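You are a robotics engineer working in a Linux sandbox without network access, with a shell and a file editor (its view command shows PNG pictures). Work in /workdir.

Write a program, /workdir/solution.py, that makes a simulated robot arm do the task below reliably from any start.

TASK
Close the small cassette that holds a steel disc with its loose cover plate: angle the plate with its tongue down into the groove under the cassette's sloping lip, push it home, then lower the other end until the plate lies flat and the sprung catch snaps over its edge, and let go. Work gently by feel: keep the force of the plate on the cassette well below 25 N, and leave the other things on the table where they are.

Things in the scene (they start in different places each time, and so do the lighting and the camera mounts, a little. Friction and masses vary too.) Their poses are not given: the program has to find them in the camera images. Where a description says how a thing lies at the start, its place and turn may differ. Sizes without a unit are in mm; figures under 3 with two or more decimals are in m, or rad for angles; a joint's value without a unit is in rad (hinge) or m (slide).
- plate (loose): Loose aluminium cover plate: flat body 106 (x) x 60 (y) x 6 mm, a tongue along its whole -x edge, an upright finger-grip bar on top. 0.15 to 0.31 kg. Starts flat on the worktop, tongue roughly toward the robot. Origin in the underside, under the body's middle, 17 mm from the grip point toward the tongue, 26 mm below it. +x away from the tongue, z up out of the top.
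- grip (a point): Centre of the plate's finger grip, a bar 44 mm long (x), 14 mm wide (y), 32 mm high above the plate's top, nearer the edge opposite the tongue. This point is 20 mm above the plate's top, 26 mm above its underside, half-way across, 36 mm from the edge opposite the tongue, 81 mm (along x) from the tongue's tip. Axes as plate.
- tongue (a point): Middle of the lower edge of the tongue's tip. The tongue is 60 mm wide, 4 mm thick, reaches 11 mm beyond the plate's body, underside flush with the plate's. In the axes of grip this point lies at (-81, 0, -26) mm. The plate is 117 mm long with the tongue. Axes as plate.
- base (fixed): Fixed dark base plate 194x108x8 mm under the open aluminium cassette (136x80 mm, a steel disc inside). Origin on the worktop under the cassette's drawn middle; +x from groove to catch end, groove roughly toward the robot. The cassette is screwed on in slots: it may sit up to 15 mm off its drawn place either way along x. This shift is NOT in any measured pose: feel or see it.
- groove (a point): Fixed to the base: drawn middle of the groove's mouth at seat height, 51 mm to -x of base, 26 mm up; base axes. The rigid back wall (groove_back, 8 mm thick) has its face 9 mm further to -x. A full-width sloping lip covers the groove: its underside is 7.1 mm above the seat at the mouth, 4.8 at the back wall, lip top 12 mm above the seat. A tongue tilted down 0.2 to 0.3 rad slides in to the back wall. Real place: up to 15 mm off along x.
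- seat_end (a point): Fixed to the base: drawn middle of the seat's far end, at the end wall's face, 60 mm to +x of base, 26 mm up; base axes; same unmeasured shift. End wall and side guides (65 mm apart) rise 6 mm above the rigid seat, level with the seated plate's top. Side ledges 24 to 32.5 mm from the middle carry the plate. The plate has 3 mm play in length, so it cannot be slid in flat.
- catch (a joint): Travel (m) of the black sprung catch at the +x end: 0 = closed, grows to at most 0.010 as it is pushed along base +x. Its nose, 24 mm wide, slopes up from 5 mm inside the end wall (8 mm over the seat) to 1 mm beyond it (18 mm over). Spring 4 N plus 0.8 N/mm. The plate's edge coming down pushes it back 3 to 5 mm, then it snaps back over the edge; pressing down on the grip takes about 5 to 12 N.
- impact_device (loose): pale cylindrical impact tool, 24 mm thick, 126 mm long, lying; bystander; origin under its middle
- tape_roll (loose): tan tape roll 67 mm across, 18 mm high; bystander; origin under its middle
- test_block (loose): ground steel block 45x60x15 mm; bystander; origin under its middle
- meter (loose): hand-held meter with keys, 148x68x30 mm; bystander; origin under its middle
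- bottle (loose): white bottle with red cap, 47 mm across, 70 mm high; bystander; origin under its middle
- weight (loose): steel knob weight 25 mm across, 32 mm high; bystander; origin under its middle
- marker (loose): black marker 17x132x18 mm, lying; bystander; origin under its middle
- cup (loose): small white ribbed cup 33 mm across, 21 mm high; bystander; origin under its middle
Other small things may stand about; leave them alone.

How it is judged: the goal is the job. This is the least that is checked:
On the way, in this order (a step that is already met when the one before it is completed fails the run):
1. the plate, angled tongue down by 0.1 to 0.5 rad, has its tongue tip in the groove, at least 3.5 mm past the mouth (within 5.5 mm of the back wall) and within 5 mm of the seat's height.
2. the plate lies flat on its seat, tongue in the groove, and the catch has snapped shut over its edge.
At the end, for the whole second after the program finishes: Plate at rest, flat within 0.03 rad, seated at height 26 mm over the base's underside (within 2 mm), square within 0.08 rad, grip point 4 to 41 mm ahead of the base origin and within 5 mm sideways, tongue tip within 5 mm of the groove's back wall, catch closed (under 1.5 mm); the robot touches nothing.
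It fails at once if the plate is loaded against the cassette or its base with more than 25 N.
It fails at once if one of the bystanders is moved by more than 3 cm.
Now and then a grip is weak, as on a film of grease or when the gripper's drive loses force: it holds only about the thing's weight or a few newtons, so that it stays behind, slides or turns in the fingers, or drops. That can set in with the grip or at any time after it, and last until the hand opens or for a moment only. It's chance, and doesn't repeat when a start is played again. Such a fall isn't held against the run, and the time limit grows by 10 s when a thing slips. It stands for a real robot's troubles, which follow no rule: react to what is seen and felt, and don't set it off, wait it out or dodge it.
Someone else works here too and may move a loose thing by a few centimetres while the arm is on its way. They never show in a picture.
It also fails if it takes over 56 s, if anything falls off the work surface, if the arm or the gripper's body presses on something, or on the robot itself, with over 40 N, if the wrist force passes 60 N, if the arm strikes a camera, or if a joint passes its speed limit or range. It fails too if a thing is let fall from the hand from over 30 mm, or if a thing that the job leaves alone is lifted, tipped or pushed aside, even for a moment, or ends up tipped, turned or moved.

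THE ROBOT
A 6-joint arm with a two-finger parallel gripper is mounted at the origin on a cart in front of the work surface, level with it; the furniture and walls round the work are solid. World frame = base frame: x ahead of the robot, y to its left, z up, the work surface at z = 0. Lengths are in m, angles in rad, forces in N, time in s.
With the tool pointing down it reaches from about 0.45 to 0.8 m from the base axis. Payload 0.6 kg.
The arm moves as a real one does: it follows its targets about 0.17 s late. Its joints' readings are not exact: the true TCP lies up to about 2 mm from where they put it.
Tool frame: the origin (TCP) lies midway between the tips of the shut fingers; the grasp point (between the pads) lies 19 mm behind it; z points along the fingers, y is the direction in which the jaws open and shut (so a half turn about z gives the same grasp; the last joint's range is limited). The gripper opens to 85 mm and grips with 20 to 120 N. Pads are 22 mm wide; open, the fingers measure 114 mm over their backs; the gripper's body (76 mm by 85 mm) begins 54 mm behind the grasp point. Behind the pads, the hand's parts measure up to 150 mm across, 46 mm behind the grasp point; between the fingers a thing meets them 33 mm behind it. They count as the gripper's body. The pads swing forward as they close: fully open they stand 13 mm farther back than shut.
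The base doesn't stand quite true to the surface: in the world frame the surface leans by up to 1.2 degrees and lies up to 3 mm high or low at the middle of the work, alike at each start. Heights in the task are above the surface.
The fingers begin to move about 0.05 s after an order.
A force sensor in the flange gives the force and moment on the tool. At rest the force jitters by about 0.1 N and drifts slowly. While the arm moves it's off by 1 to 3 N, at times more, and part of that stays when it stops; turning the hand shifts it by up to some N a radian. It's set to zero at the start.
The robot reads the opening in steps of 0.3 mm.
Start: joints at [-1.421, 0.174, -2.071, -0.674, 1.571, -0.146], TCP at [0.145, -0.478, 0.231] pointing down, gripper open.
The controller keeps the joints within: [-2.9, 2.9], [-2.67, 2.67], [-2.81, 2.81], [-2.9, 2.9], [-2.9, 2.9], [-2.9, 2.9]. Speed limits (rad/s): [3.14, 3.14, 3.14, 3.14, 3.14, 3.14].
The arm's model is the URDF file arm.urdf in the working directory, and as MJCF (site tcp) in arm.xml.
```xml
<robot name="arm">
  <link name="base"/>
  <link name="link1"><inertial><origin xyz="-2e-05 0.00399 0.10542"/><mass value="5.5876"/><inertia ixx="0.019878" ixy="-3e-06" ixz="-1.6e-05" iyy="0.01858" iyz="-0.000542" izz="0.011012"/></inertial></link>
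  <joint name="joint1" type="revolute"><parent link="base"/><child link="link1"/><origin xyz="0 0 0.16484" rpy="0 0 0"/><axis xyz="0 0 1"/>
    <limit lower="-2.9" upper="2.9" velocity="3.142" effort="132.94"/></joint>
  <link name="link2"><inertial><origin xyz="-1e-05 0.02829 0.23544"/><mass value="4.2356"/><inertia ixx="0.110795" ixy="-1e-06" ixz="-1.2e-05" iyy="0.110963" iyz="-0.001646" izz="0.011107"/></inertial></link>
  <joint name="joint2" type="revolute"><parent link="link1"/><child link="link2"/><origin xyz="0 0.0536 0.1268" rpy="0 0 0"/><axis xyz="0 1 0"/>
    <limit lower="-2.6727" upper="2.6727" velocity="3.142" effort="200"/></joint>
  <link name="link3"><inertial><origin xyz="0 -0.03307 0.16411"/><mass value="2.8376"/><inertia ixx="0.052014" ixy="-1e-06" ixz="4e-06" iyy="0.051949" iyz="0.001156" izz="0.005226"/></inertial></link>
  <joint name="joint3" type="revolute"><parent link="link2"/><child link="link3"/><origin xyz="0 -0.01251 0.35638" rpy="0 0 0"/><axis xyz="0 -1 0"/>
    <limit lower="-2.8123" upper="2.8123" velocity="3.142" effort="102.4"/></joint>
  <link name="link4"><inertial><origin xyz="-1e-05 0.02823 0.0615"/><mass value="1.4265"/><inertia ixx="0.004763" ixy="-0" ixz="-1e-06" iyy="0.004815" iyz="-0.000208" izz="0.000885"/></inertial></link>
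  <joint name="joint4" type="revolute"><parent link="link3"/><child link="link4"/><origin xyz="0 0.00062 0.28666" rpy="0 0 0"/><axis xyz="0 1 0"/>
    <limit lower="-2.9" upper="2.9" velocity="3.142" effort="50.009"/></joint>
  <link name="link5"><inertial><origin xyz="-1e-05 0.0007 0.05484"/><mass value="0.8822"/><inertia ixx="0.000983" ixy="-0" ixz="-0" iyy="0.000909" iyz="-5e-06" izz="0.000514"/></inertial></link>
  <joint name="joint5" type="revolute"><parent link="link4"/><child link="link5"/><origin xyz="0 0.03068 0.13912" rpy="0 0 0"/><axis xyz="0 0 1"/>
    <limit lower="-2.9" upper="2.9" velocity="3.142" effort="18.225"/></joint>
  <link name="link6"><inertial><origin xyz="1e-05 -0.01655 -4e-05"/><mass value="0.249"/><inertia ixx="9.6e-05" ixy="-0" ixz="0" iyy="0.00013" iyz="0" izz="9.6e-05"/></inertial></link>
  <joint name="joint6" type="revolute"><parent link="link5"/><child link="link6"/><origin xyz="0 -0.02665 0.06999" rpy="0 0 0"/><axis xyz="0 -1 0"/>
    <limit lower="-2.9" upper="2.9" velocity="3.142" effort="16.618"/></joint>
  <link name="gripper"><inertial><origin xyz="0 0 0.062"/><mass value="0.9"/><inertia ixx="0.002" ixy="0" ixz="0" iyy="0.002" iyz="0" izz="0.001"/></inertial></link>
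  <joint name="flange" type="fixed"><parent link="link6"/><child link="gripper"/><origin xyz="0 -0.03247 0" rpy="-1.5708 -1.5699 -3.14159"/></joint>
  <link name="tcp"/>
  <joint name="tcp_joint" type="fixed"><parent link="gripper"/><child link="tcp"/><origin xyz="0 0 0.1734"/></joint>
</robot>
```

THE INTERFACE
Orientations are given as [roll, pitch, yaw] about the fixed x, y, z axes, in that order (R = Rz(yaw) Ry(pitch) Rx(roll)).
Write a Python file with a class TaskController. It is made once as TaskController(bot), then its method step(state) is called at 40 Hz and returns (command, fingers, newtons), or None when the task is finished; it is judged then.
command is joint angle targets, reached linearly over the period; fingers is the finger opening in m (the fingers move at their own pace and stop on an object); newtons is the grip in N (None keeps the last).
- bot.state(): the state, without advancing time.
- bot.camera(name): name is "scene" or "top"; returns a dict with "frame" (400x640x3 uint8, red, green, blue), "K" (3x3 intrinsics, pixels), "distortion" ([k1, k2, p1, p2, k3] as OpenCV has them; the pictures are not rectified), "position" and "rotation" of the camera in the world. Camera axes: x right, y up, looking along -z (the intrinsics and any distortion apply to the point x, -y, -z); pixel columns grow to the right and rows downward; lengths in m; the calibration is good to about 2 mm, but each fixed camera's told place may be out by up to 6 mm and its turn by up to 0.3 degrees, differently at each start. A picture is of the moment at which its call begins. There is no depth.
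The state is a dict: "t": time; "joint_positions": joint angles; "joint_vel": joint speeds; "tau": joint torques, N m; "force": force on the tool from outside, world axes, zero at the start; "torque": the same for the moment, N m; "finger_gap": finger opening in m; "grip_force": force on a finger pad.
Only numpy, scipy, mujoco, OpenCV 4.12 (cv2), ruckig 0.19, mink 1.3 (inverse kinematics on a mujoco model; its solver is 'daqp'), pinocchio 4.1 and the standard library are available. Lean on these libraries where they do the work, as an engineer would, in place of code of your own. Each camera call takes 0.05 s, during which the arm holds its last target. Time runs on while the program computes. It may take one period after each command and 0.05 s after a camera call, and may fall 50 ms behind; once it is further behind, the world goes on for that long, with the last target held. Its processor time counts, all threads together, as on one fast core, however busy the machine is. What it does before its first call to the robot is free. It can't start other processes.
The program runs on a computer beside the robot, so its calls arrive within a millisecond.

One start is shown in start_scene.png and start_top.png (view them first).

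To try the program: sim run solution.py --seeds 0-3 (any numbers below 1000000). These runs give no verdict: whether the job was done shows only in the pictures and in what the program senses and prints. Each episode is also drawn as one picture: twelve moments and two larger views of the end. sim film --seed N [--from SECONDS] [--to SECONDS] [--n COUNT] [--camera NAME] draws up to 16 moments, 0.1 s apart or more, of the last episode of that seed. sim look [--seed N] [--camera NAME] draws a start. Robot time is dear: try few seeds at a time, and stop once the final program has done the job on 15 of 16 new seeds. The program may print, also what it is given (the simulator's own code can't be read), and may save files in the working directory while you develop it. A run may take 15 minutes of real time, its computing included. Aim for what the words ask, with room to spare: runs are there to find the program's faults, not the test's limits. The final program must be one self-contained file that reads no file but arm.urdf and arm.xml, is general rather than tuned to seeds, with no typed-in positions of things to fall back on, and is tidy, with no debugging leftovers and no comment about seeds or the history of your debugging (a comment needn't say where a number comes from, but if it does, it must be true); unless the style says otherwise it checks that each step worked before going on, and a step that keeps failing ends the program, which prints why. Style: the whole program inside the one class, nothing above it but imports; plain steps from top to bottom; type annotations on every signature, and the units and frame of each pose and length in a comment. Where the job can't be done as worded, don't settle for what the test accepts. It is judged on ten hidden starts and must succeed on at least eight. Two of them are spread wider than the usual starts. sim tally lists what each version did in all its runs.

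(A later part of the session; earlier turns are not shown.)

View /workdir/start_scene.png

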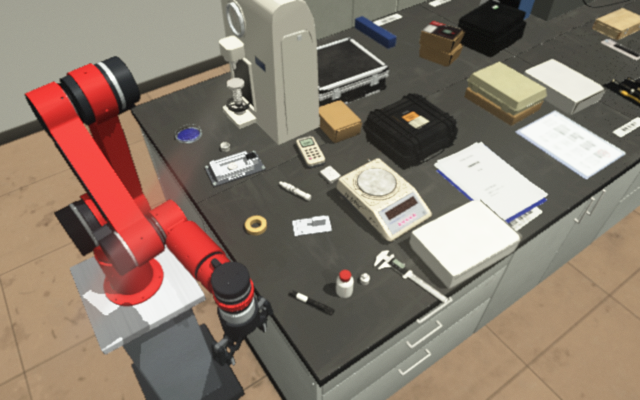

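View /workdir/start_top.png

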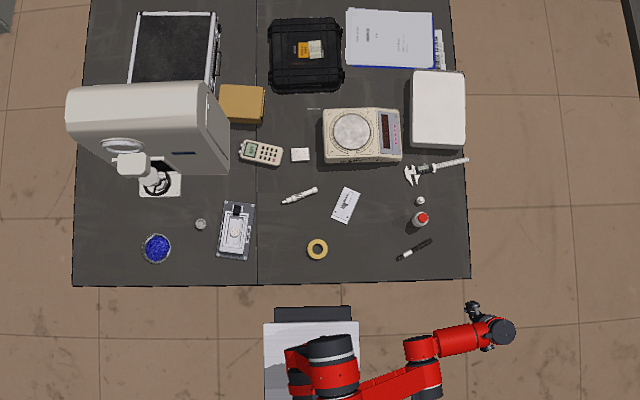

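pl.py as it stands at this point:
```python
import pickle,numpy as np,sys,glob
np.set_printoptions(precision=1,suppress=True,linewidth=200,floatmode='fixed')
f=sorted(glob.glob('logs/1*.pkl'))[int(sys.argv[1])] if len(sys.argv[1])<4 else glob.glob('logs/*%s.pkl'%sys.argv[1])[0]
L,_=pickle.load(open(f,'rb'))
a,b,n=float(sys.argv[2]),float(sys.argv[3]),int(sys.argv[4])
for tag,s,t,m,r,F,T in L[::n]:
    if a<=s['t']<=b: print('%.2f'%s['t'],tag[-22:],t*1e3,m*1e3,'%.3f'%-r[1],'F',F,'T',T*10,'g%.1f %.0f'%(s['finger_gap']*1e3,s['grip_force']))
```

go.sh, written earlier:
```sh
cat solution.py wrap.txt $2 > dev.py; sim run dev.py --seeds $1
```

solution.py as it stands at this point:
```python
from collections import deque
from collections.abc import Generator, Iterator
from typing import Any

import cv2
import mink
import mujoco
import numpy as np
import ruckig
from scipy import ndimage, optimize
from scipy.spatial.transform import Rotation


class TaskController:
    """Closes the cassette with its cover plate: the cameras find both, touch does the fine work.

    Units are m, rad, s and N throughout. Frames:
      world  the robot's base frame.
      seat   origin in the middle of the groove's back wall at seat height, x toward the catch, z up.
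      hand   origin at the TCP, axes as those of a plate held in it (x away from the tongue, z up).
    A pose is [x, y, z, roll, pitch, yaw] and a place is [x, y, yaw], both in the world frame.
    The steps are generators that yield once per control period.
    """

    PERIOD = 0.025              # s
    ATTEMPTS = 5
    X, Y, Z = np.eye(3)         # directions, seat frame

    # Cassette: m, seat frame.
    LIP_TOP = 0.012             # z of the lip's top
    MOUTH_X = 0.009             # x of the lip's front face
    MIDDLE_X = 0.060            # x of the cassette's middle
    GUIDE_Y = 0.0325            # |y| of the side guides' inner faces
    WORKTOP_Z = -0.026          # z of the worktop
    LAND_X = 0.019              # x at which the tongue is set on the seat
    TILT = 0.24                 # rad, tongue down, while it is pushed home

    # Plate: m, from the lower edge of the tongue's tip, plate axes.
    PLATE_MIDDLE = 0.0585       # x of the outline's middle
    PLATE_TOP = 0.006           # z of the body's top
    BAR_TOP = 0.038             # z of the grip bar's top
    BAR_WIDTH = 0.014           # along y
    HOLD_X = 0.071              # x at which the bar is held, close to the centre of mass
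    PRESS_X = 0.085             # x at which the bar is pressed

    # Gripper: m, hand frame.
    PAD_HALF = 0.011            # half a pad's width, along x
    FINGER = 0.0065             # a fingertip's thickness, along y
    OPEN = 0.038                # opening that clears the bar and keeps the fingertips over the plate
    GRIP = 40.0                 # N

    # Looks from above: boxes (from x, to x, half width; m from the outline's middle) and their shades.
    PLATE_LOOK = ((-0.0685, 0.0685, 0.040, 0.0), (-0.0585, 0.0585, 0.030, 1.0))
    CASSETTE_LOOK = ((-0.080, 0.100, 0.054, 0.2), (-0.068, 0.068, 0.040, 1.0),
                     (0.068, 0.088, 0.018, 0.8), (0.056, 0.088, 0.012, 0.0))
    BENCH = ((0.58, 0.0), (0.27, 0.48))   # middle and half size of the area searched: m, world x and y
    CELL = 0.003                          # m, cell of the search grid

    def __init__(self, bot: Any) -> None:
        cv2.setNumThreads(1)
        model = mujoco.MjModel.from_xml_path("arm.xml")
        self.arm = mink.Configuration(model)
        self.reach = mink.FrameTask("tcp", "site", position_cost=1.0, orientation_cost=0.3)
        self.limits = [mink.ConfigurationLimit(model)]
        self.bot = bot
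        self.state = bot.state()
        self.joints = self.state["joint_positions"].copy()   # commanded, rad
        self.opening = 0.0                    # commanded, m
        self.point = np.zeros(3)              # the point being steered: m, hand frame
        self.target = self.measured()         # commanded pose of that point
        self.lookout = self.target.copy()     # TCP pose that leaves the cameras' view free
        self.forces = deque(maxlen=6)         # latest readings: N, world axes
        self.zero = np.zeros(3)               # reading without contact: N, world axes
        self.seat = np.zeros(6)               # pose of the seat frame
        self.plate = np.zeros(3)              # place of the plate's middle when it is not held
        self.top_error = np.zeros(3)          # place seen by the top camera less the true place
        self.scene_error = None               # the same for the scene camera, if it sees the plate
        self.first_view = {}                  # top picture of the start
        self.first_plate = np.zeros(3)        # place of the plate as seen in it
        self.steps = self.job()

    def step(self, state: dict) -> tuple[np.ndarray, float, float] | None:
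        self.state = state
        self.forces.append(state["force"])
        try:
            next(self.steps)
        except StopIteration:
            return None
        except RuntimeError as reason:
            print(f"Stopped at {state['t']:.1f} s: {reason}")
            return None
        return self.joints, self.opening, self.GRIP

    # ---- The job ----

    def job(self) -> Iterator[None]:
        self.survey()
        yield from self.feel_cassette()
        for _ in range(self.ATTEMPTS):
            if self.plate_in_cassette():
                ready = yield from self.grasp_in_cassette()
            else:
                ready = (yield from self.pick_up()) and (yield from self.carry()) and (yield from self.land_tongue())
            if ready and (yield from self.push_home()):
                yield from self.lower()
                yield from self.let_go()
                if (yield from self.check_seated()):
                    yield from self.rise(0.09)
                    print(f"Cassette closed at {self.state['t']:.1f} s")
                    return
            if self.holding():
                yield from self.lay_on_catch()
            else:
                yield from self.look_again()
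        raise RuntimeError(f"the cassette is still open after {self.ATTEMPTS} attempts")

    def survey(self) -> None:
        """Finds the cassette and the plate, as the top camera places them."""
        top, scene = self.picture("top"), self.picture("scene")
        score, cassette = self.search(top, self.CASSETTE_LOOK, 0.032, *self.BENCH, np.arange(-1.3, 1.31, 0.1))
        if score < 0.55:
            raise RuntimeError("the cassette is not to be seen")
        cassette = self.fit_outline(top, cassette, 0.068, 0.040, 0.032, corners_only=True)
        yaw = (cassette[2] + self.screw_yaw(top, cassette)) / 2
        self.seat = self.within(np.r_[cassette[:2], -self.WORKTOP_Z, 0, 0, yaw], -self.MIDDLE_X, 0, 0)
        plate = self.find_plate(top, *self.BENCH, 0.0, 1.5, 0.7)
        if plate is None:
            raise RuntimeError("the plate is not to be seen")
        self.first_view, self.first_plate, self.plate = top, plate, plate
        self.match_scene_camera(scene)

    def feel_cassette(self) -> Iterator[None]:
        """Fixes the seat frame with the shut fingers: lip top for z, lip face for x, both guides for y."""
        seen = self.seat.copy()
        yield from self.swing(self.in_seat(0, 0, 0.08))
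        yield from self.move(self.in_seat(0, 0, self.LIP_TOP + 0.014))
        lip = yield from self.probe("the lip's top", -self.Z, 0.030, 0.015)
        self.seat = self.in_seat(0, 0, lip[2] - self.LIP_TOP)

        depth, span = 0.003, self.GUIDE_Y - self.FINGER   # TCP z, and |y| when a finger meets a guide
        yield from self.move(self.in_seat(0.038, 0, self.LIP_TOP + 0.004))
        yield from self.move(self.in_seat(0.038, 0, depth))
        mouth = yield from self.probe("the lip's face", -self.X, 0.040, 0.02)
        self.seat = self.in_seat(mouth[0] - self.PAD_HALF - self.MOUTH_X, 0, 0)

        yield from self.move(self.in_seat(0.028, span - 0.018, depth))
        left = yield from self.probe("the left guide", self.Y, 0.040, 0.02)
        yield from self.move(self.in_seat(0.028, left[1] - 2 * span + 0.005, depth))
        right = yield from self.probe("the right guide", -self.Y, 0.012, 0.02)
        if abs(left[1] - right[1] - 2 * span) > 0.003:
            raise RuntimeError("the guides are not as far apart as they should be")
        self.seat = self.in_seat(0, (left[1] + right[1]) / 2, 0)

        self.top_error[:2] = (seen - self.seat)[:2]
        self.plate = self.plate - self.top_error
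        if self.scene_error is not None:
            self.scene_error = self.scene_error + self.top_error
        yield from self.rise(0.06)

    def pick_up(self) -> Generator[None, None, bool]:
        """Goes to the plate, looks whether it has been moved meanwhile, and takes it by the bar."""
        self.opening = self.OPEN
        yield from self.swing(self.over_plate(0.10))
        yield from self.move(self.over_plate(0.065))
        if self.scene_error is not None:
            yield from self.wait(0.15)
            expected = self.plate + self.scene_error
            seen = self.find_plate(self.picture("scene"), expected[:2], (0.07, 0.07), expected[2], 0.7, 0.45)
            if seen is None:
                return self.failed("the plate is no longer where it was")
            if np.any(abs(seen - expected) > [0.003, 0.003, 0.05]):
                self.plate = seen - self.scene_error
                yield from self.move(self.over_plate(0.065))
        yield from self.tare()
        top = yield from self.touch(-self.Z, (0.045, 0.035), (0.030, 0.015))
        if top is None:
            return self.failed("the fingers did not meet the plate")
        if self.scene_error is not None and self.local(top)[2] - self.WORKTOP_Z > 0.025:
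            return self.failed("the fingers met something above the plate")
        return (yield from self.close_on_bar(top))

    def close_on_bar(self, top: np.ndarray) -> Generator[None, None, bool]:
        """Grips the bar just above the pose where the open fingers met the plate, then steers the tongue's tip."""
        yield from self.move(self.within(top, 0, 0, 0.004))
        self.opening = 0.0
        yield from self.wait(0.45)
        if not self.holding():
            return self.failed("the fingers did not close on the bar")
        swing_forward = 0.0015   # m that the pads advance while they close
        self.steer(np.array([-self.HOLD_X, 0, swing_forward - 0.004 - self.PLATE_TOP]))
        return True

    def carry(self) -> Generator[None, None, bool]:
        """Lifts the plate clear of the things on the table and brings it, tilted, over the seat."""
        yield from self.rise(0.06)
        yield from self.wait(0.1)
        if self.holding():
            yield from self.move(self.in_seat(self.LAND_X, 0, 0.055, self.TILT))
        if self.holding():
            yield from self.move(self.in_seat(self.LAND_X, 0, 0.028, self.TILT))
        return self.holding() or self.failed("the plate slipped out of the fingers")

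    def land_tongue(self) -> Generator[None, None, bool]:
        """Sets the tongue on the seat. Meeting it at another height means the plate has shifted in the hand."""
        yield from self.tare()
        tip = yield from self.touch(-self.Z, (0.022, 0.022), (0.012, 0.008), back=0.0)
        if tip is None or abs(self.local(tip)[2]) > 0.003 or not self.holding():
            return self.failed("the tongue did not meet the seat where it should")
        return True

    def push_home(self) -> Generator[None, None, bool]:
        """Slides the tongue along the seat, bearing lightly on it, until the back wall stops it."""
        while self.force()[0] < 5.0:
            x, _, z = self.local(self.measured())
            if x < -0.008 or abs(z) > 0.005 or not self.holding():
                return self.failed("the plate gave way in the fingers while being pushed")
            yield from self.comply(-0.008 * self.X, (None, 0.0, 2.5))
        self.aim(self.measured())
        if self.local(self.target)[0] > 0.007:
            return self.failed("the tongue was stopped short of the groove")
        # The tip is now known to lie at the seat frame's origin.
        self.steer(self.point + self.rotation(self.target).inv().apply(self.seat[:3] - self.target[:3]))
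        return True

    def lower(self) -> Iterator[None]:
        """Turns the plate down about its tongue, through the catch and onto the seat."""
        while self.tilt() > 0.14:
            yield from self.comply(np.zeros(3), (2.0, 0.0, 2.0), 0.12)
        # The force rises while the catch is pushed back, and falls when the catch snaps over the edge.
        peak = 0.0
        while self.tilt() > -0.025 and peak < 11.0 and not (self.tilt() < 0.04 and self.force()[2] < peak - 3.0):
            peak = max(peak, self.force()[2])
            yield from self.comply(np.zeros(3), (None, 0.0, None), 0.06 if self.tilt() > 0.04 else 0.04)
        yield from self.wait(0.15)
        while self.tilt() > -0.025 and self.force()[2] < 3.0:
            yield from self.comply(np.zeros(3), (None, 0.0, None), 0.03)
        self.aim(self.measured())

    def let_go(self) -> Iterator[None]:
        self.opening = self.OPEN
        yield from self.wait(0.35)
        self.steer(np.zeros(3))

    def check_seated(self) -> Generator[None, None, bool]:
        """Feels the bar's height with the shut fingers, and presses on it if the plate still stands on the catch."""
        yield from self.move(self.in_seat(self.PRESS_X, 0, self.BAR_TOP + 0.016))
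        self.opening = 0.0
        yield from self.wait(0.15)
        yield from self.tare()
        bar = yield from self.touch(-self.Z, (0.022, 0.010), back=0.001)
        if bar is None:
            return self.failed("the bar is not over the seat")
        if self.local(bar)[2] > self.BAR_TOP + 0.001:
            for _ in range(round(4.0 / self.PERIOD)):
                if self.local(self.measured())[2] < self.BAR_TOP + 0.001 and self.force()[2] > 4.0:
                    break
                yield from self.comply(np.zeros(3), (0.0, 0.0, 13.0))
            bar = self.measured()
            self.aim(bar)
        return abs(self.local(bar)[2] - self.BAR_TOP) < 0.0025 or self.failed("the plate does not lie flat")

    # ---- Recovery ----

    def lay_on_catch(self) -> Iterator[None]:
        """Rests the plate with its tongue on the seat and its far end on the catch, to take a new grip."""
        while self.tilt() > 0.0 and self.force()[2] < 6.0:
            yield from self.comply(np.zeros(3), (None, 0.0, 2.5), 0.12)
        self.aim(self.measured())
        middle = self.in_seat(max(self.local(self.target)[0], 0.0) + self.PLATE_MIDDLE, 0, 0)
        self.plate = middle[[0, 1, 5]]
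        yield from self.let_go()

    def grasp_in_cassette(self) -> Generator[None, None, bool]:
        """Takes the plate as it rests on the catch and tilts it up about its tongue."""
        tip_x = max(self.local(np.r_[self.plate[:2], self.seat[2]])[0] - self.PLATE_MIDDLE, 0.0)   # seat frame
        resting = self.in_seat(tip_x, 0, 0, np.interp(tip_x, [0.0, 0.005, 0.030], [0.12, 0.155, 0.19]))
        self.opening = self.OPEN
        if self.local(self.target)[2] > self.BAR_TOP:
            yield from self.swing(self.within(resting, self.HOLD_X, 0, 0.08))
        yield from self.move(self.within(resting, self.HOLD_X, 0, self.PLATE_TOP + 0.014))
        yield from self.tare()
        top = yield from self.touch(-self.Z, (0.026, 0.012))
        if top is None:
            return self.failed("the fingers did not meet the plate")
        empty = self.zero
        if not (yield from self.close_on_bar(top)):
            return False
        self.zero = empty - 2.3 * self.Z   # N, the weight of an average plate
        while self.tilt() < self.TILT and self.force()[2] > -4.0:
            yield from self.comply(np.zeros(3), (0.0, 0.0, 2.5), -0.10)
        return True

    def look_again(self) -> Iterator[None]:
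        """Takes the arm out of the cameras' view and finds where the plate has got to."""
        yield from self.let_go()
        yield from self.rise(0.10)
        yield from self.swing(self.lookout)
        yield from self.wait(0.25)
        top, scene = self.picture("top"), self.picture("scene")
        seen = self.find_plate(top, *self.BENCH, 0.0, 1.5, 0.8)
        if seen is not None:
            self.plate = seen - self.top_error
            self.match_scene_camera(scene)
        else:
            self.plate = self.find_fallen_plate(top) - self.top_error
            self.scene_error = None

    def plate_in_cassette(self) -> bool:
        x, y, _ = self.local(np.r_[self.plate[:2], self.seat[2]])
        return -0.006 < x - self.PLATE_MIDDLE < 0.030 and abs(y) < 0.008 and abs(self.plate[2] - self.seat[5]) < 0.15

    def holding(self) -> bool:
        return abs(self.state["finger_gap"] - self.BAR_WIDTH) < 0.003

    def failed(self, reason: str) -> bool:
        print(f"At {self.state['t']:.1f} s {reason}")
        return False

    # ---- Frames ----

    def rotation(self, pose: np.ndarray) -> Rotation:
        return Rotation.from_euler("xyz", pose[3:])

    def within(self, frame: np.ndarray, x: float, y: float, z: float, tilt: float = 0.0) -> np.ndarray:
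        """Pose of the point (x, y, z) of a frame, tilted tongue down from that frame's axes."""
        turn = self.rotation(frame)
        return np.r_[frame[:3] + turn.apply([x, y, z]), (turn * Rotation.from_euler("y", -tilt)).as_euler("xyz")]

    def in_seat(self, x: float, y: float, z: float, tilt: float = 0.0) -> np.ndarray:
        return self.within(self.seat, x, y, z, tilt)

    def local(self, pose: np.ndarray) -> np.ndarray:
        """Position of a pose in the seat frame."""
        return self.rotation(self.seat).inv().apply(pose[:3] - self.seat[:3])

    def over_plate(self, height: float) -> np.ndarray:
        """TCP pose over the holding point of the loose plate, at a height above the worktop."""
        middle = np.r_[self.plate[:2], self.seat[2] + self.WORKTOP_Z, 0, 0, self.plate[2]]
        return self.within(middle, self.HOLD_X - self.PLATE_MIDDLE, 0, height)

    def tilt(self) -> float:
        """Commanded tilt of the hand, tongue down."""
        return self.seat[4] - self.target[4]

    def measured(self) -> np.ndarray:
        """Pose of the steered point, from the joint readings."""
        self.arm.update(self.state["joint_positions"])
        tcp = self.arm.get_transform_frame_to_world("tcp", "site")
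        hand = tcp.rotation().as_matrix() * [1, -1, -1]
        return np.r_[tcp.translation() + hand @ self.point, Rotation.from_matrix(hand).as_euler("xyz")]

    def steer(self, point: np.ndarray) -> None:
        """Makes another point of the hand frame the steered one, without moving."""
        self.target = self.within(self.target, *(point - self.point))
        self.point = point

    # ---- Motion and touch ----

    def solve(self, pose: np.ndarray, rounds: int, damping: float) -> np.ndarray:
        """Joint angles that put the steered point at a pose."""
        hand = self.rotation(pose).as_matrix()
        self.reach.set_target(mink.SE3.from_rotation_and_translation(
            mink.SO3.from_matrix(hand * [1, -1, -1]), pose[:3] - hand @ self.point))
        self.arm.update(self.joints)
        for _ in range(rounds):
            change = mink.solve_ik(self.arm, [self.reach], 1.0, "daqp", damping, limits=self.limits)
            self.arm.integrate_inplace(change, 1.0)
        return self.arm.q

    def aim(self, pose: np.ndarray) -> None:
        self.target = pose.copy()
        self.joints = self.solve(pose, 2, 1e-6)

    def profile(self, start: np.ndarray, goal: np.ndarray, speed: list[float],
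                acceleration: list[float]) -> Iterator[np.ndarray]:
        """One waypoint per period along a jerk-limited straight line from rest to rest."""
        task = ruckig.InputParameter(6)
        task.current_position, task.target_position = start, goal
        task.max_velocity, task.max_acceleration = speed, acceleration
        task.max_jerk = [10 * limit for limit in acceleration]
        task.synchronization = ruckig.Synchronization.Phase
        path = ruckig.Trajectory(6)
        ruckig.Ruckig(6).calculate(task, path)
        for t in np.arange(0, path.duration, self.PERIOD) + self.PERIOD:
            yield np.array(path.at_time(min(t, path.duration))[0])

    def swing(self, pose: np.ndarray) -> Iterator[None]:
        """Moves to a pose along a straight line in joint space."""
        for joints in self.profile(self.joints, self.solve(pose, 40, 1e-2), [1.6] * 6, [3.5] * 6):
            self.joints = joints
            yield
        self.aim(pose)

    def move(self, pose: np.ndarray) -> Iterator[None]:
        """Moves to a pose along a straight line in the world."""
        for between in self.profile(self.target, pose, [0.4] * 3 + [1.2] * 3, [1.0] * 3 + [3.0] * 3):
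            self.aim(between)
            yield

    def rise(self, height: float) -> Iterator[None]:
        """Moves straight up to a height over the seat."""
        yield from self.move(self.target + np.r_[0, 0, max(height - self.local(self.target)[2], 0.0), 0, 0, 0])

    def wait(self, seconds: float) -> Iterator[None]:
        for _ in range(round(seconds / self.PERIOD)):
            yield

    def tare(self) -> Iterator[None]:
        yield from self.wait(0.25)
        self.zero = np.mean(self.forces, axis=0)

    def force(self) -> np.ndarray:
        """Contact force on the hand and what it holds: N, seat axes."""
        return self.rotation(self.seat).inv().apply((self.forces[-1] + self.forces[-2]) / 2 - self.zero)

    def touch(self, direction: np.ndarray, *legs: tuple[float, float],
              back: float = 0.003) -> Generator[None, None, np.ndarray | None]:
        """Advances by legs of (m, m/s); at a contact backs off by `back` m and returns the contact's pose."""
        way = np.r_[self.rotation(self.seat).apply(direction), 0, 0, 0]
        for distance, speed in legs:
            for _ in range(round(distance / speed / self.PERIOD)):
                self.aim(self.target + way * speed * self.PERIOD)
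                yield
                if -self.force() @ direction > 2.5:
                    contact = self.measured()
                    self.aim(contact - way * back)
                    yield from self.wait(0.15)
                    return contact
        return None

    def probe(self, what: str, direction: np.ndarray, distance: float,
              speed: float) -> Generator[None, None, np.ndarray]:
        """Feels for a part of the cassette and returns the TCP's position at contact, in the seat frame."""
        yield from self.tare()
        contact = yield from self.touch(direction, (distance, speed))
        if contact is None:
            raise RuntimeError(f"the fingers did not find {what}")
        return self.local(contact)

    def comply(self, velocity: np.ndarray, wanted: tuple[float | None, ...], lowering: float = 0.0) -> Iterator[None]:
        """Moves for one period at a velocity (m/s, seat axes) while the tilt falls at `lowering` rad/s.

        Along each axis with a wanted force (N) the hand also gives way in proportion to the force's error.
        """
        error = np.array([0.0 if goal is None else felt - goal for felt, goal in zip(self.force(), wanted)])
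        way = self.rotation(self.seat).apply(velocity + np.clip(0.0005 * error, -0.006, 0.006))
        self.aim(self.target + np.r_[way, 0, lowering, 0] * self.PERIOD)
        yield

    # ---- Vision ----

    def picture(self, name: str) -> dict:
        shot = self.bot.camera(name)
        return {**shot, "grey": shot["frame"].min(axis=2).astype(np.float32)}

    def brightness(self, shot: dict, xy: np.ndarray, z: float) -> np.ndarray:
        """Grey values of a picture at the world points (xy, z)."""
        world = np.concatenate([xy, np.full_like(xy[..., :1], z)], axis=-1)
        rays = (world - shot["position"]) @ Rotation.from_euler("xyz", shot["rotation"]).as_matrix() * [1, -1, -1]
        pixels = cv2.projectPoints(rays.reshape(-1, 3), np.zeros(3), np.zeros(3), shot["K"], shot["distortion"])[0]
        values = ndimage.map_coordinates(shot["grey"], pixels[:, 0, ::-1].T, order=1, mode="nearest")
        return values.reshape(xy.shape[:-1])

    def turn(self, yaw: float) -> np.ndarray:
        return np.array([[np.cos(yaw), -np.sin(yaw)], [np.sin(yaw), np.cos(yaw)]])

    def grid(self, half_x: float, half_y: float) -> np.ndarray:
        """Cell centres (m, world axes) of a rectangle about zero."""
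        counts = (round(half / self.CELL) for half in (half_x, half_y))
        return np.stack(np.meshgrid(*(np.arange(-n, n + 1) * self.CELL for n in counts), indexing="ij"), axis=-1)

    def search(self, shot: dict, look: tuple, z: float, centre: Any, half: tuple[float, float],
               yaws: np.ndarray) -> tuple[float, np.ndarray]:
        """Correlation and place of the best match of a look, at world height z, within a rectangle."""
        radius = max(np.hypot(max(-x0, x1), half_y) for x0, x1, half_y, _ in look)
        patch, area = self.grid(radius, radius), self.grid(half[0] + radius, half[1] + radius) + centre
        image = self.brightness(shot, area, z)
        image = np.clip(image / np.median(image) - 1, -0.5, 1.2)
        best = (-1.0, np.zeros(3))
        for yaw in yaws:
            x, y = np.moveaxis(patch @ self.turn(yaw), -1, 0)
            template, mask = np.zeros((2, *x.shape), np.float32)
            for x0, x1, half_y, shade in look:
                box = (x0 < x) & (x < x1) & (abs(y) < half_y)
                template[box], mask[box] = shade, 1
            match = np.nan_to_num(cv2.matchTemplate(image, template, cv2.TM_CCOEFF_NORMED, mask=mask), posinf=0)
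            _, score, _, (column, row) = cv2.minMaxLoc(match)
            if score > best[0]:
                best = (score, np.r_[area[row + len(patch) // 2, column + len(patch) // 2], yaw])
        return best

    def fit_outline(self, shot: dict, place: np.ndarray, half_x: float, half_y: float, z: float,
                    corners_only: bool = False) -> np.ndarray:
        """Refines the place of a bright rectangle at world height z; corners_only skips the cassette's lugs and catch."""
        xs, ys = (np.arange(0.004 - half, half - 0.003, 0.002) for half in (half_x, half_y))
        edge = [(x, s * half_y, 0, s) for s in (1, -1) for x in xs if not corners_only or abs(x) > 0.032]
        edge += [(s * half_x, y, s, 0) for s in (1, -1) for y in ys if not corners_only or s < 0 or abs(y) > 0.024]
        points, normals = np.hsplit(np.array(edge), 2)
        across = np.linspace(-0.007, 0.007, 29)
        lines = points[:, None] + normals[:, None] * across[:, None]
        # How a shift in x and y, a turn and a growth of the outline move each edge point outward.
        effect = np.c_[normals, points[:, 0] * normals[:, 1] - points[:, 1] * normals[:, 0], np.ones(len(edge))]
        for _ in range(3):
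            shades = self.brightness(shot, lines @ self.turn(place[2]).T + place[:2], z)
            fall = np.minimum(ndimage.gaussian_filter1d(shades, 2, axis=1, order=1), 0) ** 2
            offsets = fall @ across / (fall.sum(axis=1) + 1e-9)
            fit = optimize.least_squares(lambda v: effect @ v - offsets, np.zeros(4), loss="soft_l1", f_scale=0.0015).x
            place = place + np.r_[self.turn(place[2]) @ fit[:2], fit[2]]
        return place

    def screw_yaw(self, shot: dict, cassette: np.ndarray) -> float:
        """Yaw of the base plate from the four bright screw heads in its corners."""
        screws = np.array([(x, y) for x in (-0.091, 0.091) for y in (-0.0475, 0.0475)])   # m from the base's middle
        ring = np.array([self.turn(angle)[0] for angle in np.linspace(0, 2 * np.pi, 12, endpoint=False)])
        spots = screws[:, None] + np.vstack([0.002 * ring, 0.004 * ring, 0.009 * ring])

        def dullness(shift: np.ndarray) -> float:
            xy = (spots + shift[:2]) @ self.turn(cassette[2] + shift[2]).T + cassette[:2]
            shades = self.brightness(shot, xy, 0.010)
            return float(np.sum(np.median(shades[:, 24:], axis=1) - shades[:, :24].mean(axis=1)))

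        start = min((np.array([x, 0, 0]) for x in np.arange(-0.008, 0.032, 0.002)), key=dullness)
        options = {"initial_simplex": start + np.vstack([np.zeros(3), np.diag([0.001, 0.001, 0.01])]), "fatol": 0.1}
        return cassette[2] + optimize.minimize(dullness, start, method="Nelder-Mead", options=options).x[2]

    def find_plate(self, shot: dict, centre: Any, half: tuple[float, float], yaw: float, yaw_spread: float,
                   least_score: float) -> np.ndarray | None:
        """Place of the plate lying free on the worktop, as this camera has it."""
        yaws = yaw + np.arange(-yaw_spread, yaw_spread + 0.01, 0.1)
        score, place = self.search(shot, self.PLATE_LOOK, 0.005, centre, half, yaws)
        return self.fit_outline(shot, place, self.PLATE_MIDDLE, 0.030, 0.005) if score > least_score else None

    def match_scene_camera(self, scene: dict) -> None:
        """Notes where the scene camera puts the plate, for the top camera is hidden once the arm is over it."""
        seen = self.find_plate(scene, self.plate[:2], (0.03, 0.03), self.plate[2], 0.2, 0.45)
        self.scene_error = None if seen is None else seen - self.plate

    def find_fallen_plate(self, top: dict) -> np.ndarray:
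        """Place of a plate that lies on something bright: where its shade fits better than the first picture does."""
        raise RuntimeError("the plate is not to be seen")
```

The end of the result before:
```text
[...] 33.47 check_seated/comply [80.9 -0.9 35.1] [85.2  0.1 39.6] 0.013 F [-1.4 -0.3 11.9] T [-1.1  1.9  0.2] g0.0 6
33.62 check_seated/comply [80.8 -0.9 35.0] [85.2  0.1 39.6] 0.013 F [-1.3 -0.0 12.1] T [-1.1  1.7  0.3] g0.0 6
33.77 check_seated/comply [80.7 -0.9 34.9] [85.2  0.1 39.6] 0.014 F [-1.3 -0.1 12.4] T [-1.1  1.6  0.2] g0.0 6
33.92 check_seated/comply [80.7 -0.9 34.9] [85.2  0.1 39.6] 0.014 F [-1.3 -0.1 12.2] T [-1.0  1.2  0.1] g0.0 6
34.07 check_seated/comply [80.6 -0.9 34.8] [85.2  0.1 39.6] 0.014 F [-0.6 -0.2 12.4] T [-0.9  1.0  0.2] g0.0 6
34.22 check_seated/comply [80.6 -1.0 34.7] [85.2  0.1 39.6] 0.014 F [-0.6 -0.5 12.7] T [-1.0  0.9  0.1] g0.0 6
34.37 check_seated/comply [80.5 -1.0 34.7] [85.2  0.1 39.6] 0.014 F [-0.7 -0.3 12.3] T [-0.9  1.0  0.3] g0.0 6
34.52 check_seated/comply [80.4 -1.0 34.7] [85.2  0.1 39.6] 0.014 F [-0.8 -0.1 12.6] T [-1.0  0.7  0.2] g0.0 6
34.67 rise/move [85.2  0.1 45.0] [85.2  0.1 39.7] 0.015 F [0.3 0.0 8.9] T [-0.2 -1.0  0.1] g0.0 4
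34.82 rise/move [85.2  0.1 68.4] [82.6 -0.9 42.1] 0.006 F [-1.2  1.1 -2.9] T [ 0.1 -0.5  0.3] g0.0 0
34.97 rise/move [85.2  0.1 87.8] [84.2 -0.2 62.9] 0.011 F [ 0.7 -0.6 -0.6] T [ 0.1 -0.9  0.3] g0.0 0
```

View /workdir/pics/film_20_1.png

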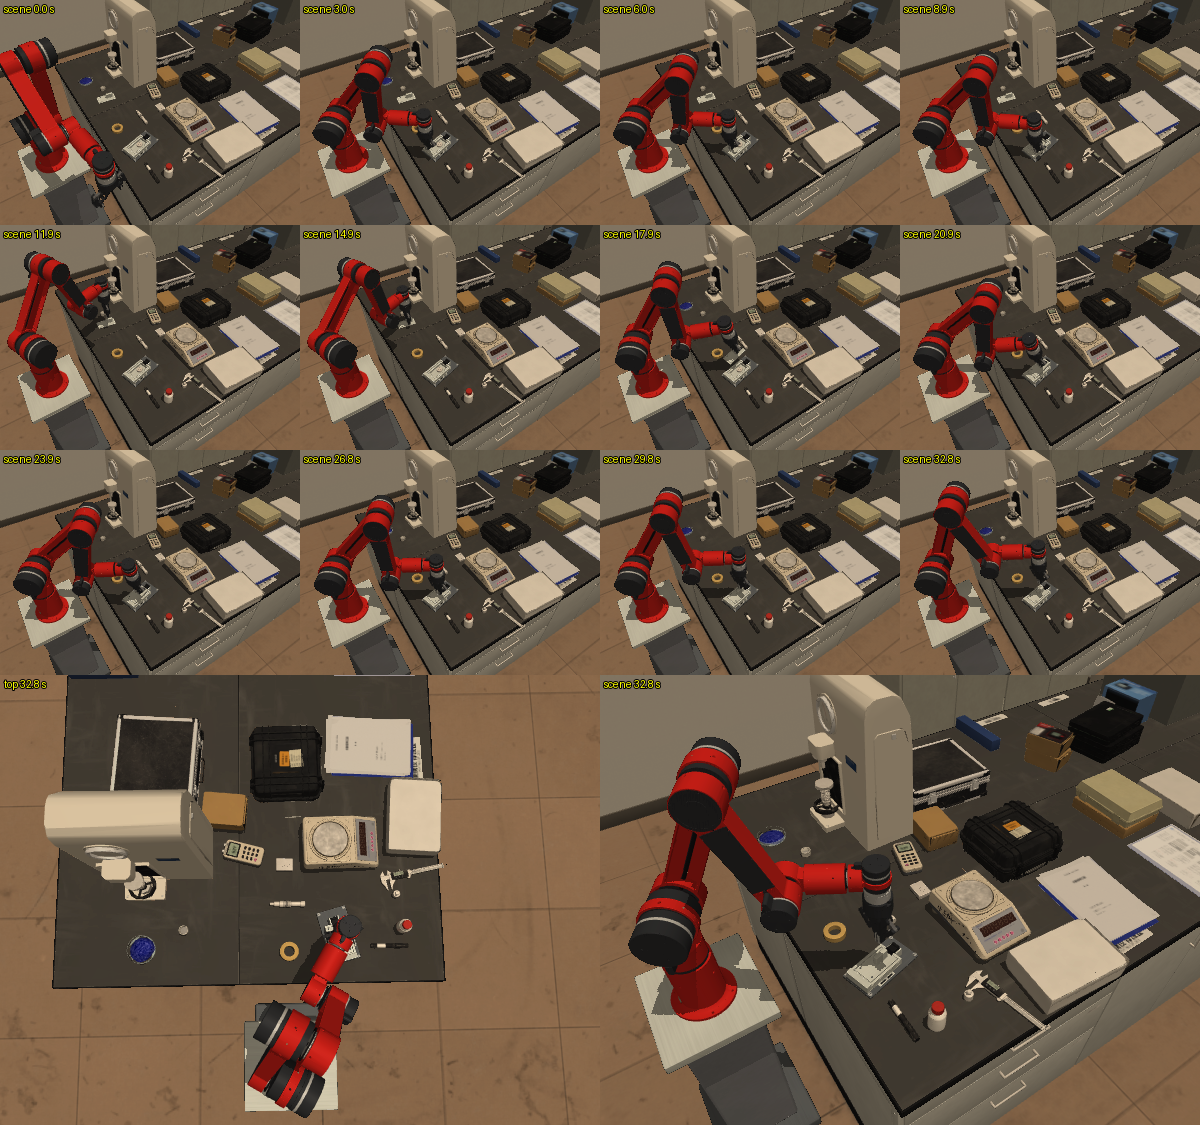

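```bash
cd /workdir; python3 pl.py 465682 15.5 17.3 3; python3 pl.py 465682 21.1 24.8 4;
```

```text
15.54 pick_up/touch/touch [ 189.8 -284.9  -15.4] [ 189.8 -285.0  -12.6] 0.000 F [ 0.1 -0.1  0.4] T [-0.0  0.0 -0.2] g37.9 0
15.62 pick_up/touch/touch [ 189.8 -284.9  -16.5] [ 189.8 -285.0  -13.7] 0.000 F [0.4 0.0 0.7] T [-0.0  0.0 -0.0] g37.9 0
15.69 pick_up/touch/touch [ 189.8 -284.9  -17.6] [ 189.8 -285.0  -14.9] 0.000 F [0.6 0.1 0.5] T [ 0.1  0.1 -0.1] g37.9 0
15.77 pick_up/touch/touch [ 189.8 -284.9  -18.8] [ 189.8 -285.0  -16.0] 0.000 F [0.4 0.6 0.8] T [ 0.1  0.1 -0.1] g37.9 0
15.84 pick_up/touch/touch [ 189.8 -284.9  -19.9] [ 189.8 -285.0  -17.1] 0.000 F [0.3 0.0 0.6] T [ 0.0 -0.0 -0.2] g37.9 0
15.92 pick_up/touch/touch [ 189.8 -284.9  -21.0] [ 189.8 -285.0  -18.3] 0.000 F [-0.1  0.6  0.7] T [-0.1  0.0 -0.1] g37.9 0
15.99 ck_up/touch/touch/wait [ 189.9 -285.0  -15.5] [ 190.5 -285.0  -18.5] 0.002 F [-0.7  0.1  5.8] T [-0.5  2.4 -0.3] g37.9 3
16.07 ck_up/touch/touch/wait [ 189.9 -285.0  -15.5] [ 190.1 -285.1  -18.4] 0.001 F [0.6 0.1 0.7] T [-0.2 -0.5 -0.0] g37.9 0
16.14 _bar/close_on_bar/move [ 189.9 -285.0  -15.0] [ 190.1 -285.0  -17.3] 0.000 F [0.3 0.1 0.2] T [ 0.1  0.1 -0.1] g37.9 0
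16.22 _bar/close_on_bar/move [ 189.9 -285.0  -14.5] [ 190.4 -285.1  -16.1] 0.001 F [ 0.9 -0.4  0.5] T [0.0 0.1 0.0] g37.9 0
16.29 _bar/close_on_bar/wait [ 189.9 -285.0  -14.5] [ 190.1 -285.0  -15.5] 0.001 F [ 0.8 -0.0 -0.3] T [ 0.1  0.1 -0.0] g37.9 0
16.37 _bar/close_on_bar/wait [ 189.9 -285.0  -14.5] [ 190.1 -285.0  -14.9] 0.001 F [ 0.8 -0.3  0.0] T [ 0.1 -0.0 -0.1] g28.4 0
16.44 _bar/close_on_bar/wait [ 189.9 -285.0  -14.5] [ 190.0 -285.0  -14.7] 0.001 F [ 0.7  0.0 -0.6] T [ 0.2  0.1 -0.1] g17.2 0
16.52 _bar/close_on_bar/wait [ 189.9 -285.0  -14.5] [ 190.1 -285.0  -14.5] 0.001 F [0.9 0.5 2.1] T [ 0.4 -0.3 -0.0] g13.3 45
16.59 _bar/close_on_bar/wait [ 189.9 -285.0  -14.5] [ 190.0 -285.1  -14.5] 0.001 F [1.3 0.1 0.3] T [-0.2 -0.8 -0.1] g13.3 45
16.67 _bar/close_on_bar/wait [ 189.9 -285.0  -14.5] [ 190.0 -285.1  -14.5] 0.001 F [ 1.1 -0.0 -0.7] T [-0.4 -0.8  0.1] g13.3 45
16.74 carry/rise/move [ 121.8 -305.2  -22.3] [ 121.9 -305.3  -23.1] 0.001 F [ 1.4 -0.1  0.0] T [-0.6 -1.0  0.1] g13.3 45
16.82 carry/rise/move [ 121.8 -305.2  -17.6] [ 121.8 -305.3  -23.0] 0.000 F [ 1.0 -0.6 -0.6] T [-0.5 -1.2  0.1] g13.3 45
16.89 carry/rise/move [ 121.8 -305.2   -7.3] [ 120.7 -305.2  -22.5] -0.003 F [ 0.6 -0.9 -2.7] T [ 0.0 -0.3 -0.1] g13.3 45
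16.97 carry/rise/move [ 121.8 -305.2    8.3] [ 119.3 -305.0  -19.2] -0.007 F [ 0.9 -0.2 -4.6] T [0.2 0.4 0.0] g13.3 45
17.04 carry/rise/move [ 121.8 -305.2   26.3] [ 119.8 -305.1  -10.1] -0.006 F [ 0.6 -0.2 -3.3] T [ 0.1 -0.1 -0.1] g13.3 45
17.12 carry/rise/move [ 121.8 -305.2   42.5] [ 120.5 -305.1    3.3] -0.004 F [ 0.2  1.2 -3.7] T [ 0.1 -0.1 -0.0] g13.3 45
17.19 carry/rise/move [ 121.8 -305.2   53.5] [ 121.2 -305.2   19.1] -0.002 F [-0.1 -0.8 -2.6] T [ 0.2  0.0 -0.0] g13.3 45
17.27 carry/rise/move [ 121.8 -305.2   59.0] [ 122.1 -305.3   34.8] 0.001 F [ 1.2  0.4 -1.5] T [ 0.0 -0.3  0.0] g13.3 45
21.12 and_tongue/touch/touch [19.0  0.0  1.0] [19.1  0.0  2.5] 0.240 F [-0.4  0.2  0.6] T [ 0.0  3.2 -0.2] g13.3 45
21.22 and_tongue/touch/touch [19.0  0.0  0.2] [19.0  0.0  1.7] 0.240 F [-0.7  0.6  0.5] T [-0.1  3.1 -0.2] g13.3 45
21.32 and_tongue/touch/touch [19.0  0.0 -0.6] [19.0 -0.0  0.9] 0.240 F [-0.4  0.1  0.5] T [-0.1  3.1 -0.1] g13.3 45
21.42 and_tongue/touch/touch [19.0  0.0 -1.4] [19.1 -0.0  0.1] 0.240 F [0.0 0.4 0.9] T [-0.3  3.4 -0.2] g13.3 45
21.52 ongue/touch/touch/wait [19.5  0.2 -0.1] [19.6  0.3 -0.2] 0.242 F [-0.7 -0.4  3.7] T [-1.2  4.7 -0.2] g13.3 45
21.62 ongue/touch/touch/wait [19.5  0.2 -0.1] [19.7  0.4 -0.2] 0.243 F [-0.7  0.0  4.3] T [-1.3  4.7 -0.2] g13.3 45
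21.72 push_home/comply [18.7  0.2  0.0] [19.7  0.4 -0.2] 0.243 F [-0.4 -0.5  4.8] T [-1.2  4.5 -0.2] g13.3 45
21.82 push_home/comply [17.9  0.2  0.1] [19.7  0.4 -0.1] 0.243 F [ 0.4 -0.1  4.0] T [-1.5  3.1 -0.0] g13.3 45
21.92 push_home/comply [17.1  0.2  0.2] [18.9  0.4 -0.1] 0.242 F [ 0.9 -0.4  3.6] T [-0.6  2.7 -0.1] g13.3 45
22.02 push_home/comply [16.3  0.1  0.2] [17.8  0.3 -0.1] 0.242 F [ 0.8 -0.8  2.8] T [-0.3  2.7  0.1] g13.3 45
22.12 push_home/comply [15.5  0.1  0.2] [16.9  0.2 -0.0] 0.241 F [ 0.6 -0.0  2.7] T [-0.4  2.8 -0.1] g13.3 45
22.22 push_home/comply [14.7  0.1  0.2] [16.0  0.1 -0.0] 0.241 F [0.7 0.4 2.3] T [-0.5  2.8  0.0] g13.3 45
22.32 push_home/comply [13.9  0.1  0.2] [14.7 -0.1 -0.4] 0.239 F [-0.1 -0.0  0.0] T [-0.0  3.3 -0.1] g13.3 44
22.42 push_home/comply [13.1  0.1  0.0] [14.0 -0.1 -0.3] 0.240 F [ 0.3 -0.2  0.2] T [ 0.1  3.1 -0.1] g13.3 44
22.52 push_home/comply [12.3  0.1 -0.1] [13.4  0.0 -0.2] 0.240 F [ 0.2 -0.4 -0.2] T [ 0.1  3.1 -0.1] g13.3 44
22.62 push_home/comply [11.5  0.1 -0.2] [12.8  0.1 -0.1] 0.241 F [ 0.2 -0.6  0.0] T [ 0.0  3.2 -0.1] g13.3 44
22.72 push_home/comply [10.7  0.0 -0.3] [12.1  0.1 -0.0] 0.242 F [ 0.2  0.1 -0.2] T [-0.1  3.1 -0.0] g13.3 44
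22.82 push_home/comply [ 9.9  0.0 -0.4] [11.4  0.1  0.0] 0.242 F [ 0.2 -0.1  0.6] T [-0.1  3.0 -0.1] g13.3 44
22.92 push_home/comply [ 9.1  0.0 -0.6] [10.7  0.2  0.1] 0.242 F [-0.0  0.1  0.4] T [-0.1  3.0 -0.1] g13.3 44
23.02 push_home/comply [ 8.3  0.0 -0.7] [10.0  0.2  0.1] 0.243 F [0.1 0.2 0.6] T [ 0.0  3.1 -0.1] g13.3 44
23.12 push_home/comply [ 7.5  0.0 -0.8] [ 9.1  0.1 -0.2] 0.242 F [-0.2 -0.4  0.3] T [-0.0  3.1 -0.0] g13.3 44
23.22 push_home/comply [ 6.7 -0.0 -0.9] [ 8.2  0.1 -0.5] 0.242 F [0.1 0.2 0.5] T [-0.1  3.1 -0.0] g13.3 44
23.32 push_home/comply [ 5.9 -0.0 -1.0] [ 7.5  0.1 -0.6] 0.242 F [ 0.0 -0.0  0.9] T [-0.1  3.1 -0.0] g13.3 44
23.42 push_home/comply [ 5.1  0.0 -1.1] [ 6.6  0.0 -0.8] 0.242 F [-0.2  0.1  0.5] T [-0.0  3.1 -0.1] g13.3 44
23.52 push_home/comply [ 4.3 -0.0 -1.2] [ 5.8  0.0 -0.9] 0.242 F [-0.2 -0.2  0.8] T [-0.2  3.1 -0.1] g13.3 44
23.62 push_home/comply [ 3.5 -0.0 -1.2] [ 5.0  0.0 -1.0] 0.242 F [ 0.3 -0.1  0.7] T [-0.1  3.1  0.0] g13.3 44
23.72 push_home/comply [ 2.7 -0.0 -1.3] [ 4.2  0.0 -1.1] 0.242 F [-0.2 -0.3  0.9] T [-0.2  3.1  0.0] g13.3 44
23.82 push_home/comply [ 1.9 -0.0 -1.4] [ 3.3 -0.0 -1.2] 0.242 F [ 0.1 -0.4  0.9] T [-0.2  3.2 -0.2] g13.3 43
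23.92 push_home/comply [ 1.1 -0.0 -1.5] [ 2.8 -0.0 -1.2] 0.242 F [ 0.8 -0.3  0.9] T [-0.0  1.3 -0.1] g13.3 43
24.02 push_home/comply [ 0.3 -0.0 -1.6] [ 2.5 -0.0 -1.0] 0.244 F [2.2 0.0 1.1] T [-0.2 -1.0  0.0] g13.3 42
24.12 push_home/comply [-0.5 -0.0 -1.6] [ 2.2  0.0 -0.7] 0.245 F [3.4 0.1 2.0] T [-0.5 -3.3 -0.0] g13.3 42
24.22 push_home/comply [-1.3 -0.0 -1.6] [ 1.5  0.0 -0.7] 0.245 F [3.8 0.2 2.8] T [-0.5 -4.3 -0.1] g13.3 42
24.32 push_home/comply [-2.1 -0.0 -1.6] [ 0.1 -0.0 -1.1] 0.244 F [ 3.4 -0.3  1.9] T [ 0.2 -3.8 -0.1] g13.3 41
24.42 lower/comply [ 0.0  0.0 -0.0] [0.0 0.0 0.0] 0.244 F [5.3 0.0 1.5] T [ 0.8 -8.2 -0.1] g13.3 40
24.52 lower/comply [ 0.3  0.0 -0.0] [-0.0 -0.0  0.1] 0.245 F [6.7 0.7 1.7] T [  1.7 -11.8   0.1] g13.3 40
24.62 lower/comply [0.5 0.0 0.0] [ 0.0  0.0 -0.2] 0.238 F [5.9 0.1 3.4] T [ 0.0 -8.7  0.1] g13.3 40
24.72 lower/comply [0.6 0.0 0.1] [ 0.1  0.0 -0.3] 0.228 F [ 4.4 -0.5  3.9] T [-0.7 -6.2 -0.1] g13.3 40
```

```bash
cd /workdir; python3 - <<'E'
s=open('solution.py').read()
def rep(a,b):
    global s
    assert s.count(a)==1,a
    s=s.replace(a,b)
rep('''    LIP_TOP = 0.012             # z of the lip's top
''','''    LIP_TOP = 0.012             # z of the lip's top at its front face
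    LIP_SLOPE = 0.25            # m/m by which the lip falls toward the back wall
''')
rep('''        yield from self.swing(self.in_seat(0, 0, 0.08))
        yield from self.move(self.in_seat(0, 0, self.LIP_TOP + 0.014))
''','''        yield from self.swing(self.in_seat(0.004, 0, 0.08))
        yield from self.move(self.in_seat(0.004, 0, self.LIP_TOP + 0.014))
''')
rep('''        self.seat = self.in_seat(mouth[0] - self.PAD_HALF - self.MOUTH_X, 0, 0)
''','''        short = max(mouth[0] - lip[0] - 2 * self.PAD_HALF, 0.0)   # how far behind the face the top was felt
        self.seat = self.in_seat(mouth[0] - self.PAD_HALF - self.MOUTH_X, 0, short * self.LIP_SLOPE)
''')
a=s.index("        # The force rises while the catch"); b=s.index("        self.aim(self.measured())\n\n    def let_go")
s=s[:a]+'''        # The catch pushes the plate toward the groove until it snaps over the edge.
        free = hardest = self.force(6)[0]
        while self.tilt() > -0.03 and self.force()[2] < 10.0:
            hardest = min(hardest, self.force(6)[0])
            if hardest < min(free, self.force(6)[0]) - 2.5:
                break
            yield from self.comply(np.zeros(3), (None, 0.0, None), np.interp(self.force()[2], [3, 10], [0.06, 0.025]))
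        while self.tilt() > -0.03 and self.force()[2] < 3.5:
            yield from self.comply(np.zeros(3), (None, 0.0, None), 0.03)
'''+s[b:]
rep('''    def force(self) -> np.ndarray:
        """Contact force on the hand and what it holds: N, seat axes."""
        return self.rotation(self.seat).inv().apply((self.forces[-1] + self.forces[-2]) / 2 - self.zero)
''','''    def force(self, readings: int = 2) -> np.ndarray:
        """Contact force on the hand and what it holds, averaged over the latest readings: N, seat axes."""
        return self.rotation(self.seat).inv().apply(np.mean(list(self.forces)[-readings:], axis=0) - self.zero)
''')
rep("(0.022, 0.010), back=0.001)","(0.012, 0.012), (0.011, 0.007), back=0.0)")
rep("if self.local(bar)[2] > self.BAR_TOP + 0.001:","if self.local(bar)[2] > self.BAR_TOP + 0.0015:")
rep("< self.BAR_TOP + 0.001 and self.force()[2] > 4.0","< self.BAR_TOP + 0.0015 and self.force()[2] > 6.0")
rep("-0.006, 0.006))","-0.004, 0.004))")
rep("range(round(4.0 / self.PERIOD))","range(round(5.0 / self.PERIOD))")
open('solution.py','w').write(s)
E
cat > inj1.txt <<'E'
_B2=TaskController
class TaskController(_B2):
    n=0
    def land_tongue(s):
        r=yield from super().land_tongue()
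        return s.failed('INJ land')
    def push_home(s):
        r=yield from super().push_home()
        s.n+=1
        return s.failed('INJ push %s'%r) if s.n==1 else r
    def lower(s):
        while s.tilt()>0.125: yield from s.comply(np.zeros(3),(2.,0.,2.),.12)
E
cat > inj2.txt <<'E'
_B2=TaskController
class TaskController(_B2):
    done=False
    def step(s,st):
        if not s.done and s.tag().startswith('carry'):
            p=s.local(s.measured()); k=int(abs(s.first_plate[0])*1e5)%1
            if DROP(p): s.opening=s.OPEN; s.done=True
        return super().step(st)
E
bash go.sh 5 inj1.txt
(cat inj2.txt; echo 'DROP=lambda p: abs(p[1])<.002 and p[2]<.05') > i.txt; bash go.sh 6 i.txt
(cat inj2.txt; echo 'DROP=lambda p: abs(p[1])<.11') > i.txt; bash go.sh 7 i.txt
```

```text
seed 5: ran (42.43 s, 0.78 s of it while the program computed)
  peaks (forces smoothed over 0.04 s; joint_speed as a share of its limit): {'wrist_N': 13.0, 'joint_speed': 0.5}
  printed:
    At 21.3 s INJ land
    At 28.7 s INJ push True
    Cassette closed at 41.1 s
    logs/1799213998869071705.pkl SEAT [ 0.4335 -0.068   0.0231  0.      0.     -0.133 ] err [-1.4 -0.1]
    m0.81 m0.90 m0.68 [4.1, -0.0, 9.1] [21.4, -0.0, 3.3] [28.0, 26.2, 3.0] [28.0, -25.7, 3.0] m0.70 [-42.4, 360.0, -23.5] TOP[ 0.4393  0.2944 -0.0003] moved[0. 0. 0.] [19.5, -0.1, 0.8] [87.1, -0.1, 16.5] TOP[ 0.5199 -0.0797  0.0397] moved[  85. -378.  303.] [68.2, -0.1, 11.3] TOP[ 0.5012 -0.0771  0.0345] moved[  64. -375.  303.] [85.6, -0.1, 46.5]
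    land_tongue@19.0 F6 end[19.9, -0.2, 0.7] 0.243 | lay_on_catch@21.3 F9 end[20.6, -0.0, 2.2] 0.152 | grasp_in_cassette@22.5 F6 end[18.2, -0.1, -0.7] 0.223 | push_home@26.0 F5 end[-0.8, -0.1, -0.4] 0.243 | lay_on_catch@28.7 F7 end[-0.6, 0.2, 0.1] 0.095 | grasp_in_cassette@30.4 F6 end[-0.7, -0.1, -2.2] 0.223 | push_home@34.6 F5 end[-0.8, -0.1, -2.0] 0.242 | lower@34.8 F7 end[-0.2, 0.1, -0.1] 0.142 | check_seated@36.2 F6 end[86.5, -0.2, 38.3] 0.004
seed 5 drawn, picture: /workdir/pics/film_21_5.png
1 run
seed 6: ran (24.08 s, 1.16 s of it while the program computed)
  peaks (forces smoothed over 0.04 s; joint_speed as a share of its limit): {'wrist_N': 12.69, 'joint_speed': 0.51}
  printed:
    At 19.5 s the plate slipped out of the fingers
    Stopped at 22.3 s: the plate is not to be seen
    logs/1799214036945168535.pkl SEAT [ 0.4006  0.2449  0.0208  0.      0.     -0.0758] err [ 0.6 -3.8]
    m0.83 m0.91 m0.81 [4.1, 0.1, 6.8] [19.1, -0.0, 3.3] [28.0, 29.7, 2.9] [28.0, -22.3, 3.1] m0.77 [191.2, -510.9, -17.0] TOP[ 0.5526 -0.279   0.0038] moved[0. 0. 0.] m0.62
seed 6 drawn, picture: /workdir/pics/film_22_6.png
1 run
seed 7: ran (53.57 s, 2.84 s of it while the program computed)
  peaks (forces smoothed over 0.04 s; joint_speed as a share of its limit): {'wrist_N': 23.2, 'joint_speed': 0.49}
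  printed:
    At 18.6 s the plate slipped out of the fingers
    At 25.9 s the fingers met something above the plate
    At 33.6 s the fingers met something above the plate
    At 41.4 s the fingers met something above the plate
    At 49.1 s the fingers met something above the plate
    Stopped at 51.7 s: the cassette is still open after 5 attempts
    logs/1799214116393777990.pkl SEAT [ 0.4146 -0.2133  0.0245  0.      0.     -0.1604] err [5.1 0.7]
    m0.78 m0.91 m0.60 [4.1, -0.1, 10.5] [15.1, 0.0, 3.3] [27.8, 24.4, 2.8] [28.1, -27.5, 2.9] m0.68 [46.9, 520.5, -25.3] TOP[ 0.544   0.2929 -0.0008] moved[0. 0. 0.] m0.87 m0.60 m0.46 [43.6, 40.8, 4.1] m0.87 m0.60 m0.46 [43.7, 40.8, 4.1] m0.87 m0.60 m0.46 [42.9, 41.1, 4.1] m0.87 m0.60 m0.46 [43.9, 40.6, 4.1] m0.87 m0.60
seed 7 drawn, picture: /workdir/pics/film_23_7.png
1 run
```

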